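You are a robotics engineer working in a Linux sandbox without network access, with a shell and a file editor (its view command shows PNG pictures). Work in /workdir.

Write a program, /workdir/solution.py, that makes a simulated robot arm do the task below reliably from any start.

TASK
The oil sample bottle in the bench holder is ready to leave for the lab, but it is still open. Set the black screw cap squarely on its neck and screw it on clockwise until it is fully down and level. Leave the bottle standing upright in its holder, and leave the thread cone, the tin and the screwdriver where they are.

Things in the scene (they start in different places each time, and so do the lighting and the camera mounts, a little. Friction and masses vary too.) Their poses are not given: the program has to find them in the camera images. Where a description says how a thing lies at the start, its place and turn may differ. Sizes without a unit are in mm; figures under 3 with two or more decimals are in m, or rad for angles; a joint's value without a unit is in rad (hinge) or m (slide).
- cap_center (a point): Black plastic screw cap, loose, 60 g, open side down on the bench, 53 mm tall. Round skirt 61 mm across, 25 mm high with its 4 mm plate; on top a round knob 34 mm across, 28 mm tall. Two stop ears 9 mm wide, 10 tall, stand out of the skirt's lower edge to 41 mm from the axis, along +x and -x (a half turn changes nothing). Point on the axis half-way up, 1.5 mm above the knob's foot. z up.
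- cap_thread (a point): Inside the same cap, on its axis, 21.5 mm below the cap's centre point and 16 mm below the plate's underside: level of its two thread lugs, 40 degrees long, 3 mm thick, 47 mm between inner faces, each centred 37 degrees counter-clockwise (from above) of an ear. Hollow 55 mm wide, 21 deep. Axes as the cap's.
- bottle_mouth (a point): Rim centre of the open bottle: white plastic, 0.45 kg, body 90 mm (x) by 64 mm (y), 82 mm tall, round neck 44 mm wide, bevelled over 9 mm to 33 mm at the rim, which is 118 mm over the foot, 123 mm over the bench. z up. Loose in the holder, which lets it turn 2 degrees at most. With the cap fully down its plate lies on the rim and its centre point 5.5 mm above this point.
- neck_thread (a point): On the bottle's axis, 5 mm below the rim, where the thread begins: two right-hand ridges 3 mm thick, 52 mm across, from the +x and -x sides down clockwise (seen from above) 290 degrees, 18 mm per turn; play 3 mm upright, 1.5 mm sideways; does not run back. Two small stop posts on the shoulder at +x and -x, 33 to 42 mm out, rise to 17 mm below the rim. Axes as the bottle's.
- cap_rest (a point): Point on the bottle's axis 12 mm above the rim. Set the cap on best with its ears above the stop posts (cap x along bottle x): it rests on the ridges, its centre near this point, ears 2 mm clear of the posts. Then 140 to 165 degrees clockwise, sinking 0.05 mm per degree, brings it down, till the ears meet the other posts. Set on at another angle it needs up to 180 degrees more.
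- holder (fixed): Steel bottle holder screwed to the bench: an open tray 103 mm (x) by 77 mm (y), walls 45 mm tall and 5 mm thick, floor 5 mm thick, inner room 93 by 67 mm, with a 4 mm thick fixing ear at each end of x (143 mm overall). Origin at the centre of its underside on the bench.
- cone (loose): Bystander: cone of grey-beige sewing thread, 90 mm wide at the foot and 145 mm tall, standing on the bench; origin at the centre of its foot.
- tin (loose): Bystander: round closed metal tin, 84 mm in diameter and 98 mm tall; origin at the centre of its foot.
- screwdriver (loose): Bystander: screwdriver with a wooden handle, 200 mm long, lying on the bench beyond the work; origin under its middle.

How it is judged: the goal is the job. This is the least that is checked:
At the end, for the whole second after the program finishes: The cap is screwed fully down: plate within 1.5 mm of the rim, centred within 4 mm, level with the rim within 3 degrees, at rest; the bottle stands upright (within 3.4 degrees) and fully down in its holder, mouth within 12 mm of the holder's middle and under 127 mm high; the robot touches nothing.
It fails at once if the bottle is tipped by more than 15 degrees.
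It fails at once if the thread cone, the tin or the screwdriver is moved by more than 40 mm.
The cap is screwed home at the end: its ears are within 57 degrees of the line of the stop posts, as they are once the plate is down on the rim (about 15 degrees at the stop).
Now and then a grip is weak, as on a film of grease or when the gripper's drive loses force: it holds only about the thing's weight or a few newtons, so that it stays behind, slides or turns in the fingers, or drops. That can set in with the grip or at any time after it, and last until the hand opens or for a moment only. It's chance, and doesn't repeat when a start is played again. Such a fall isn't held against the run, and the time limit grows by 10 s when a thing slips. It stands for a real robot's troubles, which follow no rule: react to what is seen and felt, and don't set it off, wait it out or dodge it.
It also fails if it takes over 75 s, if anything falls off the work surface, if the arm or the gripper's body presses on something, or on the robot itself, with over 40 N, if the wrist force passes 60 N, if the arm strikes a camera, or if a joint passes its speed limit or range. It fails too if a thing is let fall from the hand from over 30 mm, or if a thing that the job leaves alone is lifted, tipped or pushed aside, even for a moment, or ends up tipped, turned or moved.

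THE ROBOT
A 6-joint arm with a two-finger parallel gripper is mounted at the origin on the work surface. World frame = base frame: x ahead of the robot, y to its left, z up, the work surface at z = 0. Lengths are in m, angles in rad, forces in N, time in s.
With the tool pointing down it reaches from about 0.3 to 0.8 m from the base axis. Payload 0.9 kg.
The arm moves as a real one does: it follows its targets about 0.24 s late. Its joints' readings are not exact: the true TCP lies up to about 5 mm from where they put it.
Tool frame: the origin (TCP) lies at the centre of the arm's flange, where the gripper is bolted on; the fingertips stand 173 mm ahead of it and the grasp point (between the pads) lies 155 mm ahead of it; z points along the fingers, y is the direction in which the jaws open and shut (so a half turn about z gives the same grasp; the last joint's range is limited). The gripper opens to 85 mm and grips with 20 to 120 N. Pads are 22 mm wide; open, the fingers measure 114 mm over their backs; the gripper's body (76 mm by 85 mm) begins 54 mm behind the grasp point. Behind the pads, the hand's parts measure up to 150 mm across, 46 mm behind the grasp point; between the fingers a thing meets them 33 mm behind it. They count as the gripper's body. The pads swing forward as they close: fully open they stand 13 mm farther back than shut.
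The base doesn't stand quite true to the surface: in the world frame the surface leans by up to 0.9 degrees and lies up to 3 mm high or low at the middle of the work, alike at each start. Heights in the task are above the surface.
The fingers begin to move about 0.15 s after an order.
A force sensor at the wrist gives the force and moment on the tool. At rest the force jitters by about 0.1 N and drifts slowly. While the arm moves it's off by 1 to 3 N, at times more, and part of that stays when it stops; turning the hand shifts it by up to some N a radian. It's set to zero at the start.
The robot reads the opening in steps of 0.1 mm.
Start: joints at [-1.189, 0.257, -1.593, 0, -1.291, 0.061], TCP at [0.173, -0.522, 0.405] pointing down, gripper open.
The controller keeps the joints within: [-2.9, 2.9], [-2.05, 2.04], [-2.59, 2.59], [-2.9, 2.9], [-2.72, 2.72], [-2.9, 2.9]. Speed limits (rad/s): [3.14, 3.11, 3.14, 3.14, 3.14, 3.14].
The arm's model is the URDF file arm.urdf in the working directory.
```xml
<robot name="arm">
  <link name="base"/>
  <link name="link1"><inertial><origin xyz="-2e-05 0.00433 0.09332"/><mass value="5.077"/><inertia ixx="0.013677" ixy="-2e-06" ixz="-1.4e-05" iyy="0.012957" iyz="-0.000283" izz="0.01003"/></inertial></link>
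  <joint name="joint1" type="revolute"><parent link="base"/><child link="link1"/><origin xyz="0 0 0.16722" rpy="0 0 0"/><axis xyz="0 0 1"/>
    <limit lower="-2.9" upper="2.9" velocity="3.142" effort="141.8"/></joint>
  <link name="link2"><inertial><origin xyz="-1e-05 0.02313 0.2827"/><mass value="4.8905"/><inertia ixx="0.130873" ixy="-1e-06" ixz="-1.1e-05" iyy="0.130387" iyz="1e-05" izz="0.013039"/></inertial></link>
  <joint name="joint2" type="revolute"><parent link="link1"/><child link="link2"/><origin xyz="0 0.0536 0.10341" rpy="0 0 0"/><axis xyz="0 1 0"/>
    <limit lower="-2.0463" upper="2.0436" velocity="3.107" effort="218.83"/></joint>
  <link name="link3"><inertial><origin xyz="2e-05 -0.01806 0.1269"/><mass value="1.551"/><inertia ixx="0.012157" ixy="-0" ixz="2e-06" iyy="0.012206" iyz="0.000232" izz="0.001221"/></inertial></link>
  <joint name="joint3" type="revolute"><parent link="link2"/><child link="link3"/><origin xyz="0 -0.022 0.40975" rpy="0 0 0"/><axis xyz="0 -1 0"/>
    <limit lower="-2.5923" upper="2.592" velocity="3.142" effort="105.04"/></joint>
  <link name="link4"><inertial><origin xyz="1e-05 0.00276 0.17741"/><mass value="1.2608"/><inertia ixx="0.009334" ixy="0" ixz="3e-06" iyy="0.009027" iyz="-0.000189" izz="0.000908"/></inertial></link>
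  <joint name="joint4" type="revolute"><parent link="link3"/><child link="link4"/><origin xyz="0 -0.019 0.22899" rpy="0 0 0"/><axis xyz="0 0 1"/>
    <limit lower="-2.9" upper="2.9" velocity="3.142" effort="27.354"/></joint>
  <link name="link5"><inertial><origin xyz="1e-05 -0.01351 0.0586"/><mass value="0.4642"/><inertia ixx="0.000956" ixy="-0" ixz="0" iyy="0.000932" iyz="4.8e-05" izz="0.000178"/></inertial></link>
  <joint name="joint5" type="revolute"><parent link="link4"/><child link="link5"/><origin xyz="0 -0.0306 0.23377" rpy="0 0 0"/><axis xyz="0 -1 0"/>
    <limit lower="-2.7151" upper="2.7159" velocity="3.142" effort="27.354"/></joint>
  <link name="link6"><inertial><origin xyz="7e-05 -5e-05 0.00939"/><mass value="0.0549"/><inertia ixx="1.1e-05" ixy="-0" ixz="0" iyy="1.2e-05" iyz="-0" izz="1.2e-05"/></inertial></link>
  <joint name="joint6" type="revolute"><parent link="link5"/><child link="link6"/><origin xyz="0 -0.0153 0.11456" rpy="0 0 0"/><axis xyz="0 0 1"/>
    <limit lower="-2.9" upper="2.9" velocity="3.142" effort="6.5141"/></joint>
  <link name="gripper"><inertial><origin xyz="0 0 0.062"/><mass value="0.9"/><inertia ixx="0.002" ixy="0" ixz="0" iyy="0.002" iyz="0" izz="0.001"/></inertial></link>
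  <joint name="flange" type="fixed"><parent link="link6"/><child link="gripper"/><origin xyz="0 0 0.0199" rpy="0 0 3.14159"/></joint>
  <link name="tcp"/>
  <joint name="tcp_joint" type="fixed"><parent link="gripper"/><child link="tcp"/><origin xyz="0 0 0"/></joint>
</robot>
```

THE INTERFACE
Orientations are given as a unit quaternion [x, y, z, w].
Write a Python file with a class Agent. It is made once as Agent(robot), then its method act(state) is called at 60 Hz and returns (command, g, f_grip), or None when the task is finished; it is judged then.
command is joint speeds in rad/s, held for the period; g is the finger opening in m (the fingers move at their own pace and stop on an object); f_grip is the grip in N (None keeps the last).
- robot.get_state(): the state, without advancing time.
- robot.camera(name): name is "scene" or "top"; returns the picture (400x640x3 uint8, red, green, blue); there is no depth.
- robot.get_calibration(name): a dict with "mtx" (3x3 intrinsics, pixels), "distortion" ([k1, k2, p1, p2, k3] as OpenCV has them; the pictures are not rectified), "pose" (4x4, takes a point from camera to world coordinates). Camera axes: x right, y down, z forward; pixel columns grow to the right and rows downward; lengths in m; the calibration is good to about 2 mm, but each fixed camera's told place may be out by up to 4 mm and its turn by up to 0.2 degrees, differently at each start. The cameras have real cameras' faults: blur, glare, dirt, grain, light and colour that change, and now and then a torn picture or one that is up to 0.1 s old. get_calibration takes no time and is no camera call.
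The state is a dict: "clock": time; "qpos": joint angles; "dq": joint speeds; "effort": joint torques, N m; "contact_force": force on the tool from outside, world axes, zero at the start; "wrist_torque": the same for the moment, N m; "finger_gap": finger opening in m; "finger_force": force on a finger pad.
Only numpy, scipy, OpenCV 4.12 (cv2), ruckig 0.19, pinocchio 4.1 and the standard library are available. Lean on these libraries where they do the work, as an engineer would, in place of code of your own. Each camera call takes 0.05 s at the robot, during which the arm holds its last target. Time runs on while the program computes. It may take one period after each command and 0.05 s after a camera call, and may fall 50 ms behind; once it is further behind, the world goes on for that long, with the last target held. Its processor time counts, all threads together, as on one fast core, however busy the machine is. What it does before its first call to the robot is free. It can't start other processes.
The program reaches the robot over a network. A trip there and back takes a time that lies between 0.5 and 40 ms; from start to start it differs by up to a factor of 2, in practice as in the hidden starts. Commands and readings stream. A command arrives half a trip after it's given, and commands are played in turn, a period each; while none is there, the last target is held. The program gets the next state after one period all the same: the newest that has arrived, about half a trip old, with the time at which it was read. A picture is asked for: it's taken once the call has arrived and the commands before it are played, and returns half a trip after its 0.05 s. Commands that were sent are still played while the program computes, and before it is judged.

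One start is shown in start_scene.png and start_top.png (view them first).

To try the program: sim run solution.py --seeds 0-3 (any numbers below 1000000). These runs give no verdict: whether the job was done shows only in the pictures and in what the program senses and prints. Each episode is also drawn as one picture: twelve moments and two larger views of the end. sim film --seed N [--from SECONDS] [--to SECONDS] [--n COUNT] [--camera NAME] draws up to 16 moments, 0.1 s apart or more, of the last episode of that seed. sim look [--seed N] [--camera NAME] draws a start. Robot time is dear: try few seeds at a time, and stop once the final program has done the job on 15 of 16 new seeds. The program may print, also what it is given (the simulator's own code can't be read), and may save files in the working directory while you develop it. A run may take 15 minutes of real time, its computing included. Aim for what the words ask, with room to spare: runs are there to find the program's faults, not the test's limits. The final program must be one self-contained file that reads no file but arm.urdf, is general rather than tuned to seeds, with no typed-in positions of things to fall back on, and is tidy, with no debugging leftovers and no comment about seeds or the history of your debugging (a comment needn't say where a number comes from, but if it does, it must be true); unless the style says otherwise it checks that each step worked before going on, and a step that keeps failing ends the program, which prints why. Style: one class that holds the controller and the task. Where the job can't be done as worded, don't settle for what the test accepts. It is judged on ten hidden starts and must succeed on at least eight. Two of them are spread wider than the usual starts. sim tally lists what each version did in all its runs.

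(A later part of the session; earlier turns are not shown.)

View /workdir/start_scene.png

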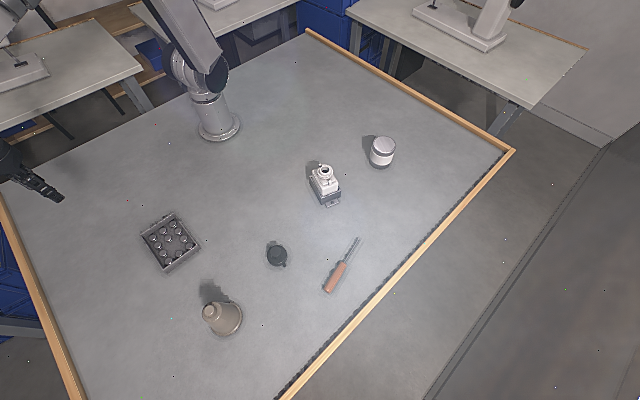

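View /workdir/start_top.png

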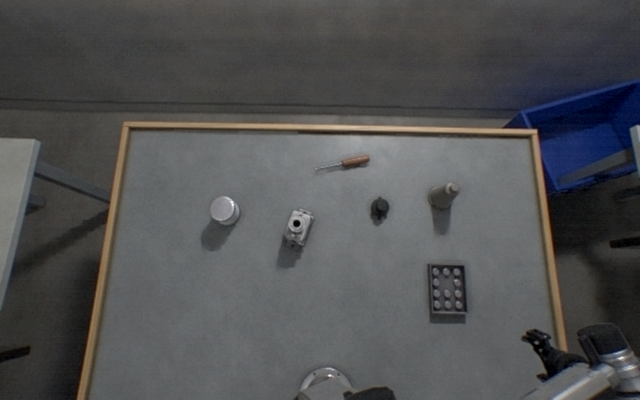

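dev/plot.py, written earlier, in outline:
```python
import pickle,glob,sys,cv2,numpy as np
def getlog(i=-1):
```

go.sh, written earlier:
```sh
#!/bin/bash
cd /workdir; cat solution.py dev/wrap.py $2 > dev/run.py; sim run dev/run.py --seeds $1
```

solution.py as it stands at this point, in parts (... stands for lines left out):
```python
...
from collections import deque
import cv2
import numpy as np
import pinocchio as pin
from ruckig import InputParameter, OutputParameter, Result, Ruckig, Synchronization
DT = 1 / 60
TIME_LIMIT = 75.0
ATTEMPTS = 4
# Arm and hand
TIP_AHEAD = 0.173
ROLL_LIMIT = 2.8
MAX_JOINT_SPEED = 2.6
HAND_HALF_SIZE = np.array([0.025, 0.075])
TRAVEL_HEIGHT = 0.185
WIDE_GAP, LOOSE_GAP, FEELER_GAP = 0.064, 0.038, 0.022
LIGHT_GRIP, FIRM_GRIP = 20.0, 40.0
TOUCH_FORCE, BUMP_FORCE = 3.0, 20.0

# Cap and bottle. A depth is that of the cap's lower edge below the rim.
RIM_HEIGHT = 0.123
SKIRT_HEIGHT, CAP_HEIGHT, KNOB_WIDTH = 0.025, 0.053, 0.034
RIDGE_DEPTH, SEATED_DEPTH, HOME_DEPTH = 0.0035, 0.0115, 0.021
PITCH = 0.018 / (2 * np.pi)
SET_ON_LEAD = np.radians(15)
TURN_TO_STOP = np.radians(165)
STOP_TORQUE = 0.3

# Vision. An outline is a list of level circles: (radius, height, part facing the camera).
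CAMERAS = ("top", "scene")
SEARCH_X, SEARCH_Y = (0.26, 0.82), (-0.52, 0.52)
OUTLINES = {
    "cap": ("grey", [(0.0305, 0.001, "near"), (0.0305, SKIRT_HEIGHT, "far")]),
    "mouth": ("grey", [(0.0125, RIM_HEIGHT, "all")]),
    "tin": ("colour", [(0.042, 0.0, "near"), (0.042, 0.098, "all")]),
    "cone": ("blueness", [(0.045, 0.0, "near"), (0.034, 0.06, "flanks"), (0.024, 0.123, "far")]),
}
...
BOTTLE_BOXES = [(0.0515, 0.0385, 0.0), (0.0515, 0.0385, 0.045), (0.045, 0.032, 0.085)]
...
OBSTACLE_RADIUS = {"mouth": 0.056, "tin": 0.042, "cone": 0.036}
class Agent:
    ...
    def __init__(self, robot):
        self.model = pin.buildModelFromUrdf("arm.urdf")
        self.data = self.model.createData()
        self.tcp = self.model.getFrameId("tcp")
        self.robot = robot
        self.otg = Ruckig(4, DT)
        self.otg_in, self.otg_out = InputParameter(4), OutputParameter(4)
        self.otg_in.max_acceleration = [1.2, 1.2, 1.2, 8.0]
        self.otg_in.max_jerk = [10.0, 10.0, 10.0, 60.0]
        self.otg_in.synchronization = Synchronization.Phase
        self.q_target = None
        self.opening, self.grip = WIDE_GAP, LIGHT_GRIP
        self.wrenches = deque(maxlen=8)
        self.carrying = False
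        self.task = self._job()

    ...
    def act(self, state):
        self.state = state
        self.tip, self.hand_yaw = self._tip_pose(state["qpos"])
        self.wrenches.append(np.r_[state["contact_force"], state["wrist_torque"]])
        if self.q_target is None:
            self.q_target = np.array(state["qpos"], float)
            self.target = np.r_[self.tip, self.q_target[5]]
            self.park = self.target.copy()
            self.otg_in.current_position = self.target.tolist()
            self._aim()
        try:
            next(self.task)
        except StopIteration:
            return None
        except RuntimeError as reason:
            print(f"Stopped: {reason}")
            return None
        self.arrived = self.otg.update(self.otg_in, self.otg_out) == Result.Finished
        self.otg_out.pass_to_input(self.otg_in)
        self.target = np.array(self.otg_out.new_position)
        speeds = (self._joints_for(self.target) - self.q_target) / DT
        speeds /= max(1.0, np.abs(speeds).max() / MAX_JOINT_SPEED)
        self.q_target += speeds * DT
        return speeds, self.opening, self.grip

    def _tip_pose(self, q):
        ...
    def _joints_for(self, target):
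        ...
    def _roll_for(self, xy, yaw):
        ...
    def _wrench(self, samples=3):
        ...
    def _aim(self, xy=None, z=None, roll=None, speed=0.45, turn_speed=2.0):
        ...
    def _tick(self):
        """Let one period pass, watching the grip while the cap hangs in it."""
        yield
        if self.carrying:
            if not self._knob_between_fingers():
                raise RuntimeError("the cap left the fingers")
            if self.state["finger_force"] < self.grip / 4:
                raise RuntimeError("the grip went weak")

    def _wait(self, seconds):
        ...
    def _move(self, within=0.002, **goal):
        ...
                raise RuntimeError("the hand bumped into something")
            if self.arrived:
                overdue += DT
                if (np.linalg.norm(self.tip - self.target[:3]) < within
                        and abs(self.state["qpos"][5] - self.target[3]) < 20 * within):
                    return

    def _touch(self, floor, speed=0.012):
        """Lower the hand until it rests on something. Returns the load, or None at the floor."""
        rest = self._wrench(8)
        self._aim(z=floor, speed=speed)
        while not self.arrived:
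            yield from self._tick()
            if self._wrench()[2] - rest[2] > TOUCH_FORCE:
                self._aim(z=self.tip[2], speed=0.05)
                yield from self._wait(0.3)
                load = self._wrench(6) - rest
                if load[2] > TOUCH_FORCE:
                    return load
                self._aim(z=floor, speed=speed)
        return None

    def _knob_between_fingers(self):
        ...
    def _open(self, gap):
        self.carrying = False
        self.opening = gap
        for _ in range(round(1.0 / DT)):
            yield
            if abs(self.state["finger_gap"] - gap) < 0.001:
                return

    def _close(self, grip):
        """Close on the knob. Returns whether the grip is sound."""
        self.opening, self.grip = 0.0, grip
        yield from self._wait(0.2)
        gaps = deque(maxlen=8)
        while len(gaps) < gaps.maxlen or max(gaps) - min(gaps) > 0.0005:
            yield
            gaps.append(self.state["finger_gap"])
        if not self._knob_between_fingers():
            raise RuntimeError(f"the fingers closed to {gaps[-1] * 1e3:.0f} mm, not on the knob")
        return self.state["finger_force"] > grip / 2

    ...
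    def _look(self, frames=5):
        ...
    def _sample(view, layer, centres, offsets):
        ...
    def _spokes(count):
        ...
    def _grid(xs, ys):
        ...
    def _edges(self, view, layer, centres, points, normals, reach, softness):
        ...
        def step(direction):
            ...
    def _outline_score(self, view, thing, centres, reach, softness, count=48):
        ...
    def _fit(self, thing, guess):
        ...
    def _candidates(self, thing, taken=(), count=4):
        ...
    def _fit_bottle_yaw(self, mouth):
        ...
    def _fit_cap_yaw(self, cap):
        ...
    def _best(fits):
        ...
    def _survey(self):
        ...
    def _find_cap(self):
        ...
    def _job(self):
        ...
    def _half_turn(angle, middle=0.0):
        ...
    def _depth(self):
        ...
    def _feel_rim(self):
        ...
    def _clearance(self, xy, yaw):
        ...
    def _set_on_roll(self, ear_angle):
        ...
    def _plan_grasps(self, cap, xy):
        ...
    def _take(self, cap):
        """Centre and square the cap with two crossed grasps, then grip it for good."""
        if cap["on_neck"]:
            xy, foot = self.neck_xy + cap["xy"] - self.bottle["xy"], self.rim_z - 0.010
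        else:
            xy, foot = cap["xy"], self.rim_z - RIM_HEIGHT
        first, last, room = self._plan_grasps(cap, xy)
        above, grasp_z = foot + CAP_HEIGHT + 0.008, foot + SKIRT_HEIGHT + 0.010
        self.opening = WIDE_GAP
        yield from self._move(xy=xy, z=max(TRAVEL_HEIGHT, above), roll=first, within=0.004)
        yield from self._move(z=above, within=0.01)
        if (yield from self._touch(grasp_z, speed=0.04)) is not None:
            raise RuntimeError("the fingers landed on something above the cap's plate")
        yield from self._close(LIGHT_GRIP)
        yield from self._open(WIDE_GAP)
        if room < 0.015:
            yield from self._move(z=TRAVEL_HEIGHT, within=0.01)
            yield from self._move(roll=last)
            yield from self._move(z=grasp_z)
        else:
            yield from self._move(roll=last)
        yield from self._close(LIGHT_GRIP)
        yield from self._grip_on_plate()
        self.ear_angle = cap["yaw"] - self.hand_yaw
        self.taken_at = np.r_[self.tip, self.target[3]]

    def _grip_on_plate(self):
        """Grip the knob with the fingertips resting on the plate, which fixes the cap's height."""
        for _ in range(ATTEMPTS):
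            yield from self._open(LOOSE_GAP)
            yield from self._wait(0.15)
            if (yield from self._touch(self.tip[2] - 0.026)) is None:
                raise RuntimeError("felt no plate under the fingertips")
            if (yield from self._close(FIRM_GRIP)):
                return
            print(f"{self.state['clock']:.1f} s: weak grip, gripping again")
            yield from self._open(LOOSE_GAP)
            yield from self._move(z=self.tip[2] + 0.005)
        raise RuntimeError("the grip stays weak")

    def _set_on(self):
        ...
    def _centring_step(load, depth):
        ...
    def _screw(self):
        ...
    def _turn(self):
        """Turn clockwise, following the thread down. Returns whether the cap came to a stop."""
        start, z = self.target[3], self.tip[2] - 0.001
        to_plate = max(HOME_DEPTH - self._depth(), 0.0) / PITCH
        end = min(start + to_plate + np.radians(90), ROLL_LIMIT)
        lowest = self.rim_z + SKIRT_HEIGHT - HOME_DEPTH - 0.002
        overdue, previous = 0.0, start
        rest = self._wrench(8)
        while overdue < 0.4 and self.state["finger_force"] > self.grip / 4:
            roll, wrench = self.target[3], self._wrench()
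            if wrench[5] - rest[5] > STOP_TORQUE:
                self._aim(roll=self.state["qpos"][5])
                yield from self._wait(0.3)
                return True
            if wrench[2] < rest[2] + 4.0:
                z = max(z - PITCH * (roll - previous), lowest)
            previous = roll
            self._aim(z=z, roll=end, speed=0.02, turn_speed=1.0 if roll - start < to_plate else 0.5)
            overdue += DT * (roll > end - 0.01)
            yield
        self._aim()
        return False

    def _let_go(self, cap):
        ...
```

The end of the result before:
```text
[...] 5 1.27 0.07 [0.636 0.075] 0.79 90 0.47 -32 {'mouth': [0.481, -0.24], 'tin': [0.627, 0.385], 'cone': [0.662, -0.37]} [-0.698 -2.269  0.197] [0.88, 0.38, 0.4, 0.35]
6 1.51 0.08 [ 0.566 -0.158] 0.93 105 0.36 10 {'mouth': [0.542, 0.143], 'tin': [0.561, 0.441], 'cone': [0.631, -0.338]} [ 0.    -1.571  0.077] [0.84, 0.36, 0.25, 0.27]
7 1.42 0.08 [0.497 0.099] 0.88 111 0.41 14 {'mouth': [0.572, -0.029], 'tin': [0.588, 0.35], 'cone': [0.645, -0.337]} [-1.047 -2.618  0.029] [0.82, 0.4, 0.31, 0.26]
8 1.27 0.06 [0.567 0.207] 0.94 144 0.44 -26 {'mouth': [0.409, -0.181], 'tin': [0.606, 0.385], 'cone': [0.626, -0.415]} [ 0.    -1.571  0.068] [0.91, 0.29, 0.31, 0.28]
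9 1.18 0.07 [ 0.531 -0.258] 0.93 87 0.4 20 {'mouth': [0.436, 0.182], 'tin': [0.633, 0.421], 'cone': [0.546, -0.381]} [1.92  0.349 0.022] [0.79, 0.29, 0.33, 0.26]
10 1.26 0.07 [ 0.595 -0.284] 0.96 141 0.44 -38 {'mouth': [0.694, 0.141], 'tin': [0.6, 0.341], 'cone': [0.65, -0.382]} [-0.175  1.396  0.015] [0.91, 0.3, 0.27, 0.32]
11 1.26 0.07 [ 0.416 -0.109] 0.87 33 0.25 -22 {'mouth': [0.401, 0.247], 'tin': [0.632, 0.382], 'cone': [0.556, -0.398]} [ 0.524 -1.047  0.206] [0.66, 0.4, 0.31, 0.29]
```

```bash
cd /workdir; dev/go.sh 0; cd dev; python3 plot.py -1 0 99
```

View /workdir/pics/t.png

```text
seed 0: ran (32.42 s, 0.25 s of it while the program computed)
  peaks (forces smoothed over 0.04 s; joint_speed as a share of its limit): {'wrist_N': 31.48, 'joint_speed': 0.6}
  printed:
      cap (array([ 0.5605, -0.1877]), np.float64(0.92), 108, False) bottle [0.572  0.0802] 0.32 -42
      plan [ 0.    -1.571  0.087] rim 0.1199 {'mouth': [0.572, 0.08], 'tin': [0.595, 0.371], 'cone': [0.567, -0.39]}
      t 19.7 depth 8.2 F [-3.2 -0.4 11.4] r [-16. -24.] step [-3.2 -1.5]
      t 22.6 turn: depth 13.8 -> 20.4, from -108 by 194 deg, stop True neck-seen [-3.2 -1.5] plate-rim -2.7
      cap (array([0.5728, 0.079 ]), np.float64(0.84), 147, True) bottle [0.572  0.0802] 0.32 -42
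    The cap is screwed down, its ears 9 degrees from the posts.
seed 0 drawn, picture: /workdir/pics/film_14_0.png
1 run
```

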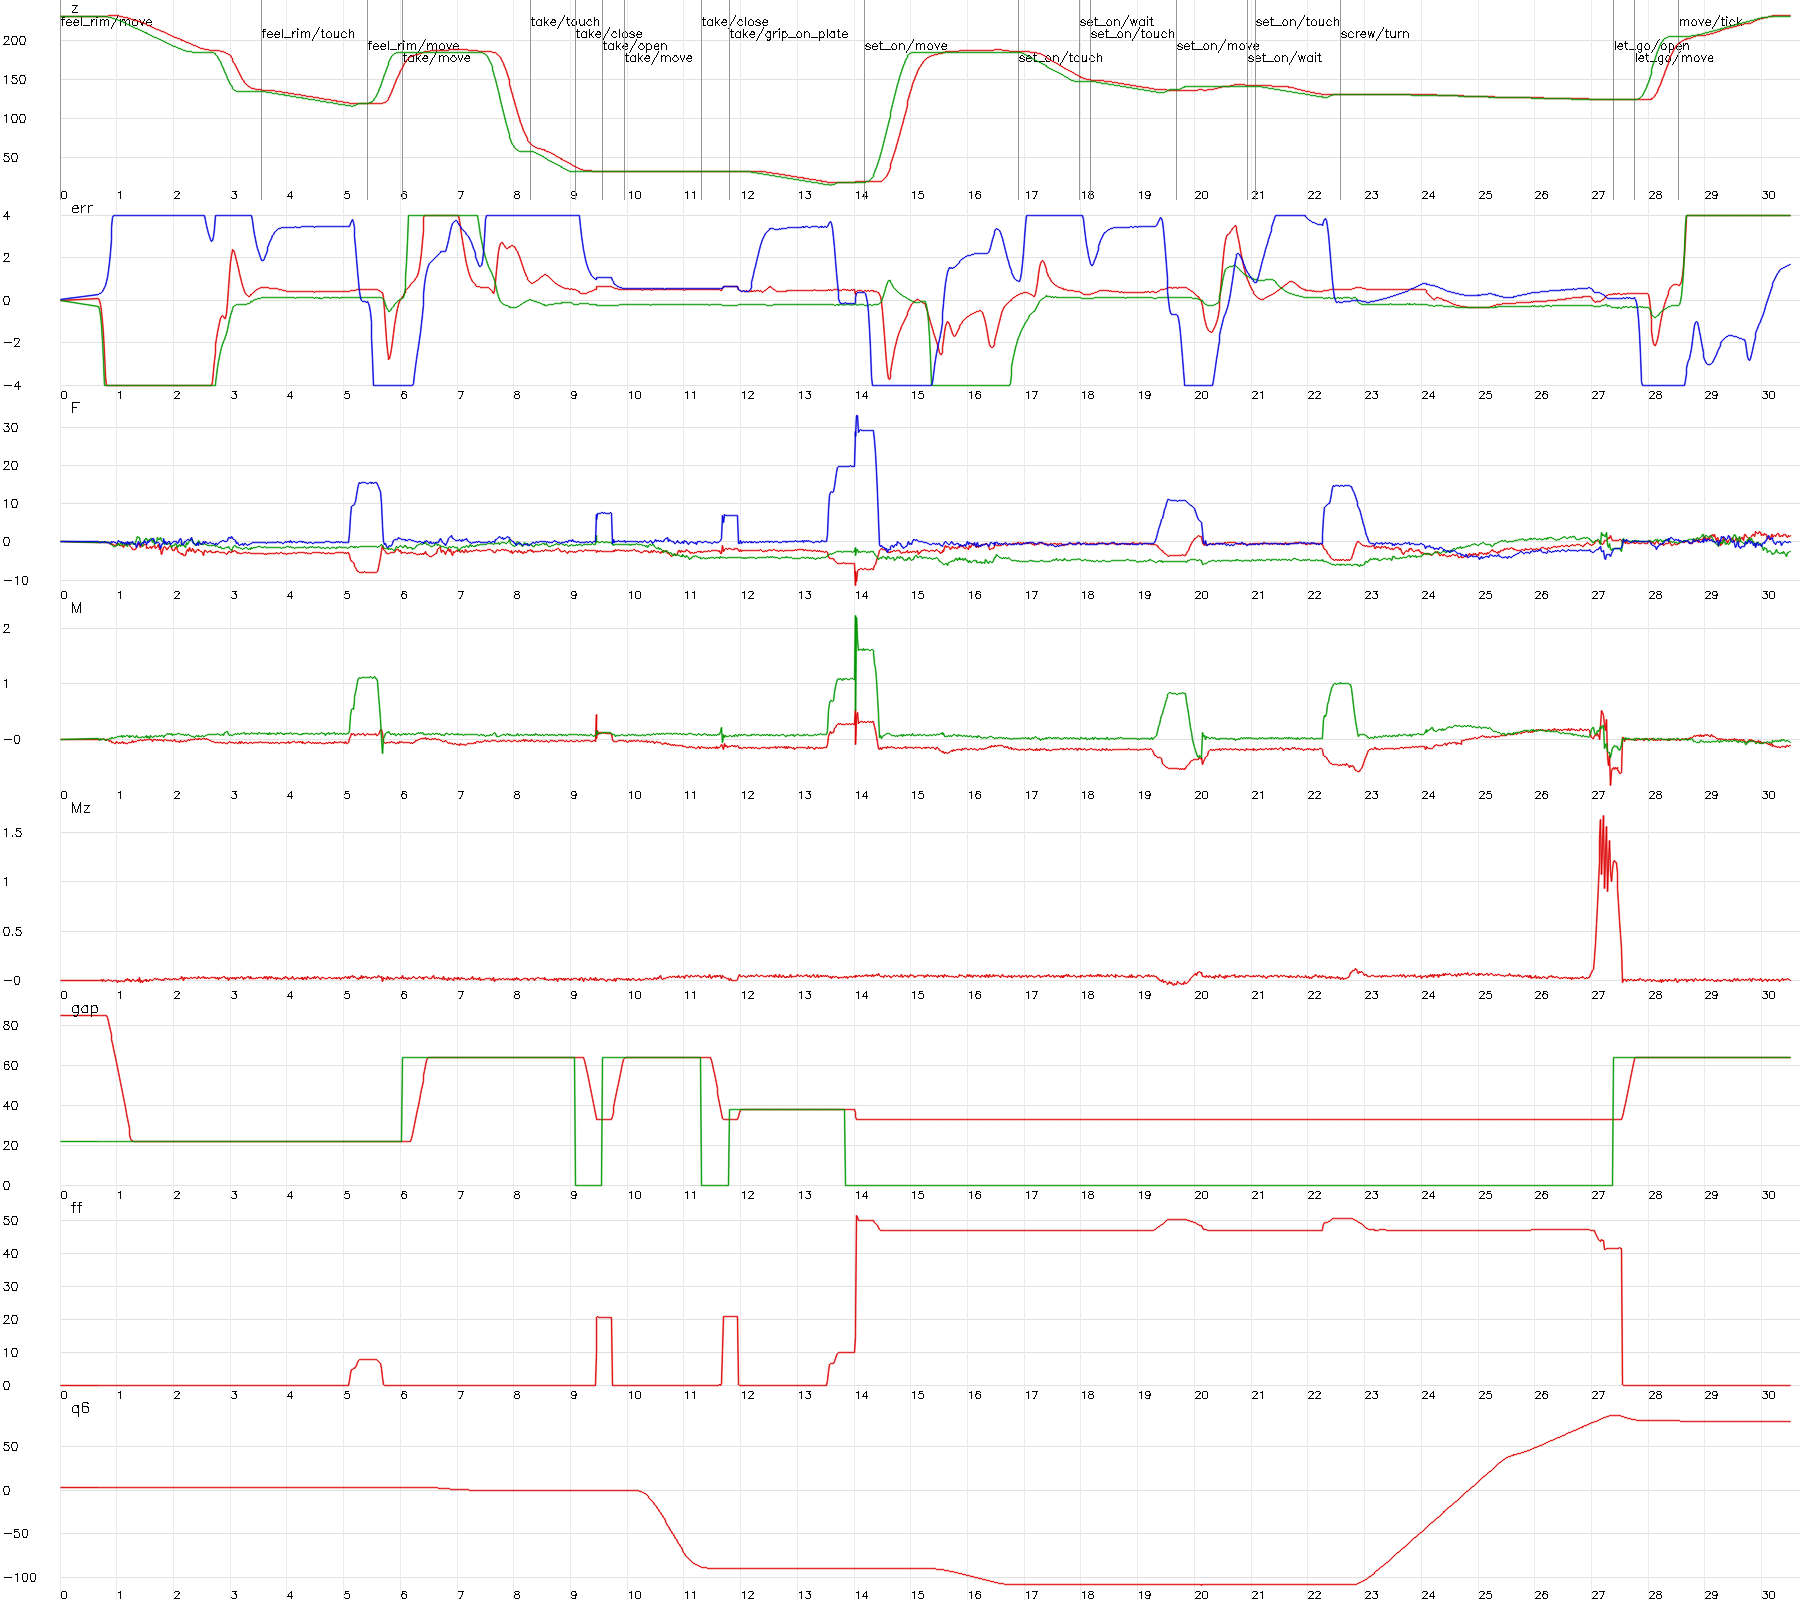

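View /workdir/pics/film_14_0.png

```bash
cd /workdir; python3 - <<'E'
s=open('solution.py').read()
def R(a,b,n=1):
    global s
    assert s.count(a)>=1,a
    s=s.replace(a,b)
R("LIGHT_GRIP, FIRM_GRIP = 20.0, 40.0\nTOUCH_FORCE, BUMP_FORCE = 3.0, 20.0","GRIP = 30.0\nTOUCH_FORCE, PRESS_FORCE, BUMP_FORCE = 3.0, 7.0, 20.0")
R("self.opening, self.grip = WIDE_GAP, LIGHT_GRIP","self.opening = WIDE_GAP")
R("self.opening, self.grip\n","self.opening, GRIP\n")
R("self.grip / 4","GRIP / 4")
R("def _close(self, grip):","def _close(self):")
R("self.opening, self.grip = 0.0, grip","self.opening = 0.0")
R("> grip / 2","> GRIP / 2")
R("_close(LIGHT_GRIP)","_close()")
R("            if (yield from self._close(FIRM_GRIP)):","            self._aim(z=self.tip[2] + 0.002)  # the pads swing forward as they close\n            if (yield from self._close()):")
R("speed=0.012):","speed=0.009):")
R("        rest = self._wrench(8)\n        self._aim(z=floor","        rest = self.unloaded = self._wrench(8)\n        self._aim(z=floor")
R("""        lowest = self.rim_z + SKIRT_HEIGHT - HOME_DEPTH - 0.002
        overdue, previous = 0.0, start
        rest = self._wrench(8)
""","""        lowest = self.rim_z + SKIRT_HEIGHT - HOME_DEPTH - 0.004
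        overdue, previous = 0.0, start
""")
R("""            roll, wrench = self.target[3], self._wrench()
            if wrench[5] - rest[5] > STOP_TORQUE:""","""            roll, load = self.target[3], self._wrench() - self.unloaded
            if load[5] > STOP_TORQUE:""")
R("""            if wrench[2] < rest[2] + 4.0:
                z = max(z - PITCH * (roll - previous), lowest)
            previous = roll
""","""            sink = PITCH * (roll - previous) + PRESS_GAIN * (PRESS_FORCE - load[2]) * DT
            z, previous = max(z - max(sink, 0.0), lowest), roll
""")
R("turn_speed=1.0 if roll - start < to_plate else 0.5","turn_speed=0.9 if roll - start < to_plate else 0.35")
R("STOP_TORQUE = 0.3","STOP_TORQUE = 0.35\nPRESS_GAIN = 0.0003  # m/s per N")
open('solution.py','w').write(s)
E
dev/go.sh 1-4; cd dev; python3 plot.py -1 0 99
```

View /workdir/pics/t.png

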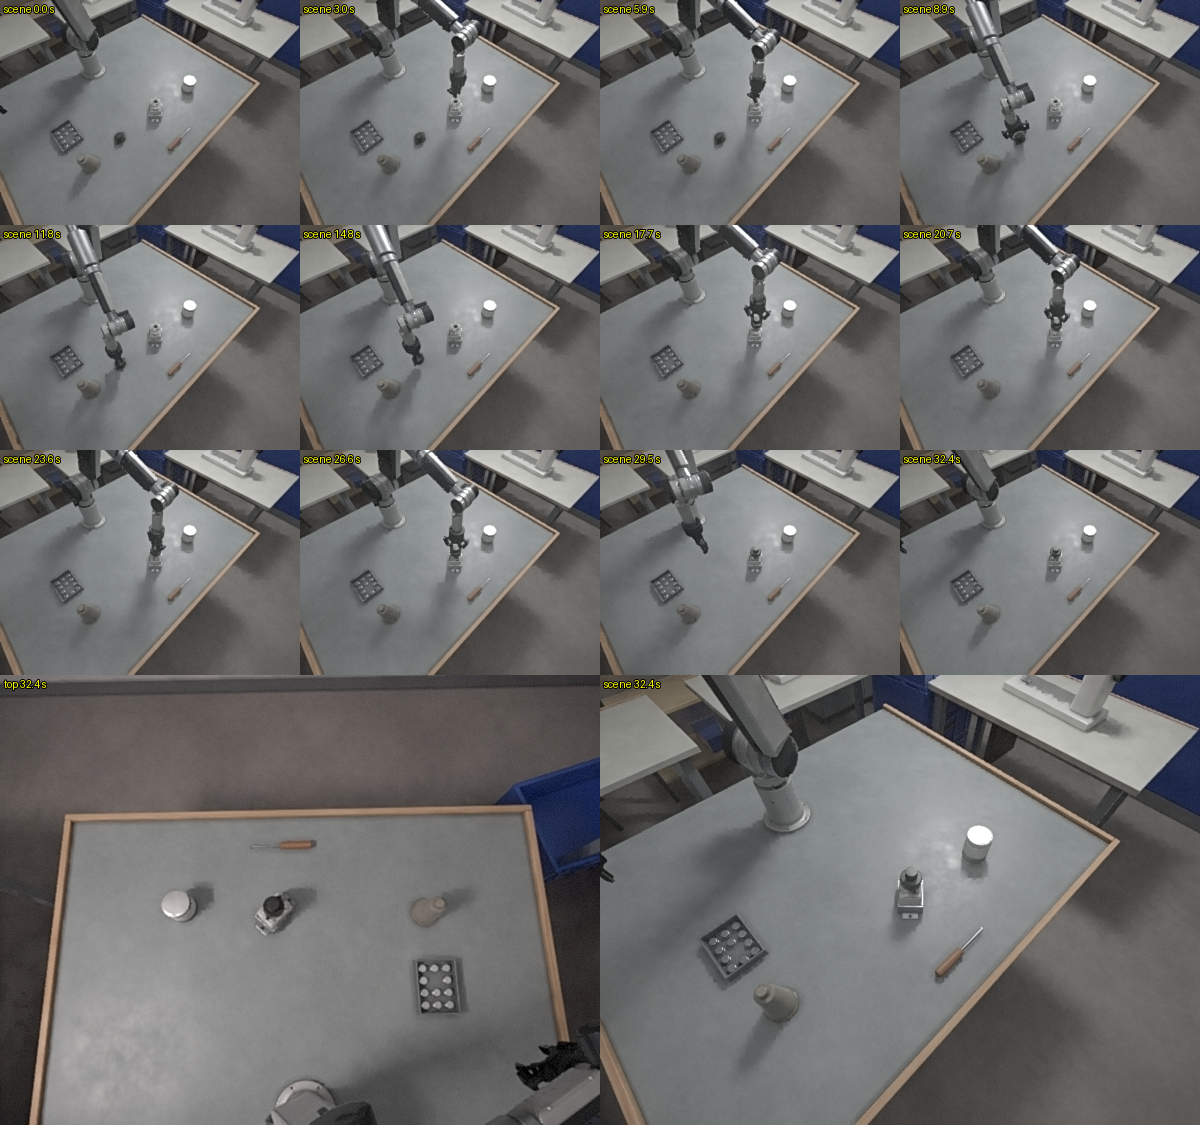

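```text
seed 1: ran (34.38 s, 0.15 s of it while the program computed)
  peaks (forces smoothed over 0.04 s; joint_speed as a share of its limit): {'wrist_N': 21.7, 'joint_speed': 0.61}
  printed:
      cap (array([0.6635, 0.2214]), np.float64(0.85), 24, False) bottle [ 0.5555 -0.0957] 0.38 48
      plan [-2.443 -0.873  0.03 ] rim 0.1186 {'mouth': [0.556, -0.096], 'tin': [0.592, 0.341], 'cone': [0.659, -0.39]}
      t 20.6 depth 5.1 F [-2.4  1.3  9.5] r [-22. -19.] step [-2.6 -2.3]
      t 24.1 turn: depth 14.2 -> 21.4, from -117 by 186 deg, stop True neck-seen [-2.6 -2.3] plate-rim 1.6
      cap (array([ 0.5572, -0.0958]), np.float64(0.9), 60, True) bottle [ 0.5555 -0.0957] 0.38 48
    The cap is screwed down, its ears 12 degrees from the posts.
seed 2: ran (38.64 s, 0.12 s of it while the program computed)
  peaks (forces smoothed over 0.04 s; joint_speed as a share of its limit): {'wrist_N': 30.55, 'joint_speed': 0.6}
  printed:
      cap (array([ 0.4698, -0.1953]), np.float64(0.87), 51, False) bottle [0.5668 0.2137] 0.37 -22
      plan [ 0.175 -1.396  0.12 ] rim 0.1209 {'mouth': [0.567, 0.214], 'tin': [0.616, 0.387], 'cone': [0.632, -0.365]}
      t 21.6 depth 4.7 F [-1.2 -1.3  8.9] r [-28.   1.] step [-3.5  0.1]
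      t 24.6 depth 8.6 F [-2.8 -1.5  8.5] r [-11. -27.] step [-2.7 -2.2]
      t 27.7 turn: depth 14.2 -> 21.4, from -159 by 186 deg, stop True neck-seen [-6.2 -2.1] plate-rim -3.5
      cap (array([0.5661, 0.213 ]), np.float64(0.87), 174, True) bottle [0.5668 0.2137] 0.37 -22
    The cap is screwed down, its ears 16 degrees from the posts.
seed 3: ran (36.45 s, 0.17 s of it while the program computed)
  peaks (forces smoothed over 0.04 s; joint_speed as a share of its limit): {'wrist_N': 26.48, 'joint_speed': 0.61}
  printed:
      cap (array([0.5502, 0.0895]), np.float64(0.98), 147, False) bottle [ 0.5415 -0.0613] 0.38 2
      plan [-2.094 -0.524  0.031] rim 0.1189 {'mouth': [0.542, -0.061], 'tin': [0.632, 0.415], 'cone': [0.633, -0.397]}
      t 20.0 depth 4.7 F [-2.4  0.1 10.4] r [-29.  -1.] step [-3.5 -0.1]
      t 22.6 depth 5.1 F [-1.8  0.1 10.3] r [-29.   2.] step [-3.5  0.2]
      t 26.1 turn: depth 14.1 -> 21.3, from -96 by 187 deg, stop True neck-seen [-7.   0.1] plate-rim 0.5
      cap (array([ 0.5405, -0.063 ]), np.float64(0.91), 21, True) bottle [ 0.5415 -0.0613] 0.38 2
    The cap is screwed down, its ears 19 degrees from the posts.
seed 4: ran (32.25 s, 0.17 s of it while the program computed)
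  peaks (forces smoothed over 0.04 s; joint_speed as a share of its limit): {'wrist_N': 29.67, 'joint_speed': 0.6}
  printed:
      cap (array([ 0.4933, -0.1653]), np.float64(0.96), 174, False) bottle [0.5935 0.0872] 0.32 -26
      plan [ 0.    -1.571  0.136] rim 0.12 {'mouth': [0.594, 0.087], 'tin': [0.661, 0.345], 'cone': [0.616, -0.385]}
      t 21.4 turn: depth 13.8 -> 21.5, from -59 by 192 deg, stop True neck-seen [0. 0.] plate-rim -2.5
      cap (array([0.5937, 0.0877]), np.float64(0.97), 162, True) bottle [0.5935 0.0872] 0.32 -26
    The cap is screwed down, its ears 8 degrees from the posts.
seed 1 drawn, picture: /workdir/pics/film_18_1.png
seed 2 drawn, picture: /workdir/pics/film_18_2.png
seed 3 drawn, picture: /workdir/pics/film_18_3.png
seed 4 drawn, picture: /workdir/pics/film_18_4.png
4 run
```

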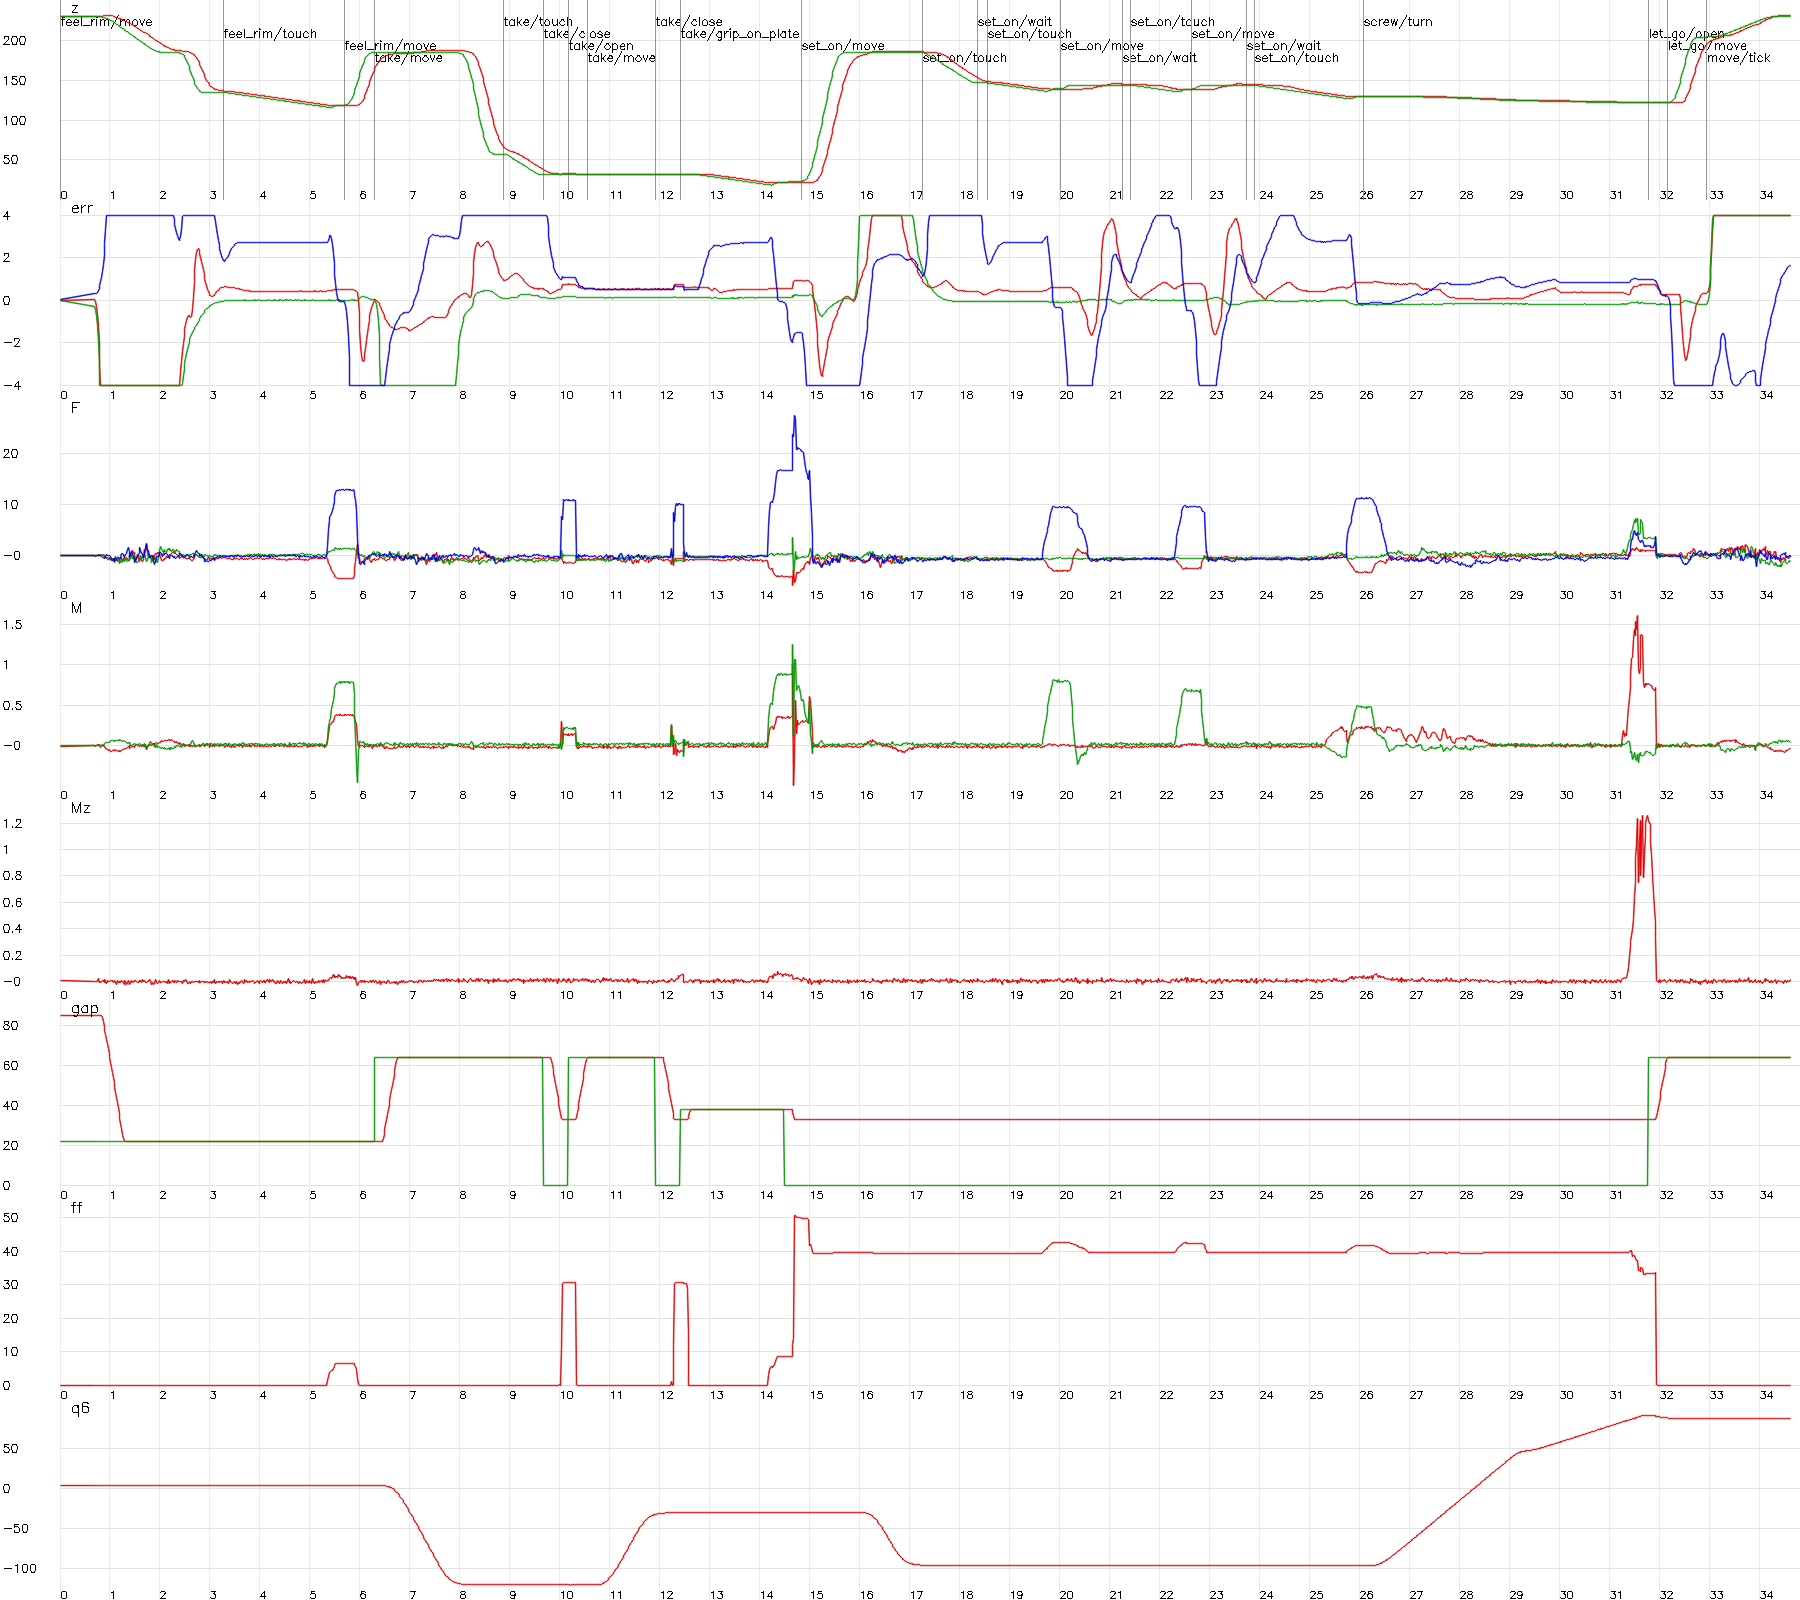

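```bash
cd /workdir/dev; cat > a2.py <<'E'
from plot import *
import sys
np.set_printoptions(precision=1,suppress=True,linewidth=200)
for k in range(-int(sys.argv[1]),0):
    D=getlog(k); F,M,t,tag=D['contact_force'],D['wrist_torque'],D['clock'],D['tag']
    ends=np.flatnonzero((tag[:-1]=='set_on/touch')&(tag[1:]!='set_on/touch'))
    starts=np.flatnonzero((tag[1:]=='set_on/touch')&(tag[:-1]!='set_on/touch'))
    out=[]
    for a,b in zip(starts,ends):
        f=F[b-5:b+1].mean(0)-F[a-7:a+1].mean(0); m=M[b-5:b+1].mean(0)-M[a-7:a+1].mean(0); L=.198
        if f[2]>3: r=np.array([-m[1]-L*f[0],m[0]-L*f[1]])/f[2]*1e3; out.append('%.1f'%np.linalg.norm(r))
    ff=D['finger_force']; so=np.char.startswith(tag,'set_on')
    print(k,out,'ff close',ff[tag=='take/open'].max().round(1),'carry',np.percentile(ff[so],[0,20,50]),'gap',np.percentile(D['finger_gap'][so]*1e3,[0,100]),'Fmax at',tag[np.linalg.norm(F,axis=1).argmax()])
E
python3 a2.py 5
```

```text
-5 ['29.0', '10.6'] ff close 20.7 carry [47.2 47.2 47.2] gap [32.9 33. ] Fmax at take/grip_on_plate
-4 ['22.5'] ff close 30.1 carry [35.9 35.9 35.9] gap [33.1 33.3] Fmax at take/grip_on_plate
-3 ['29.7', '21.6'] ff close 31.0 carry [27.1 30.2 30.2] gap [33.1 33.3] Fmax at take/grip_on_plate
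-2 ['28.4', '29.5', '4.4'] ff close 30.0 carry [37. 37. 37.] gap [33.1 33.3] Fmax at take/grip_on_plate
-1 ['29.9', '30.4', '20.0'] ff close 30.8 carry [39.5 39.5 39.5] gap [33.1 33.1] Fmax at take/grip_on_plate
```

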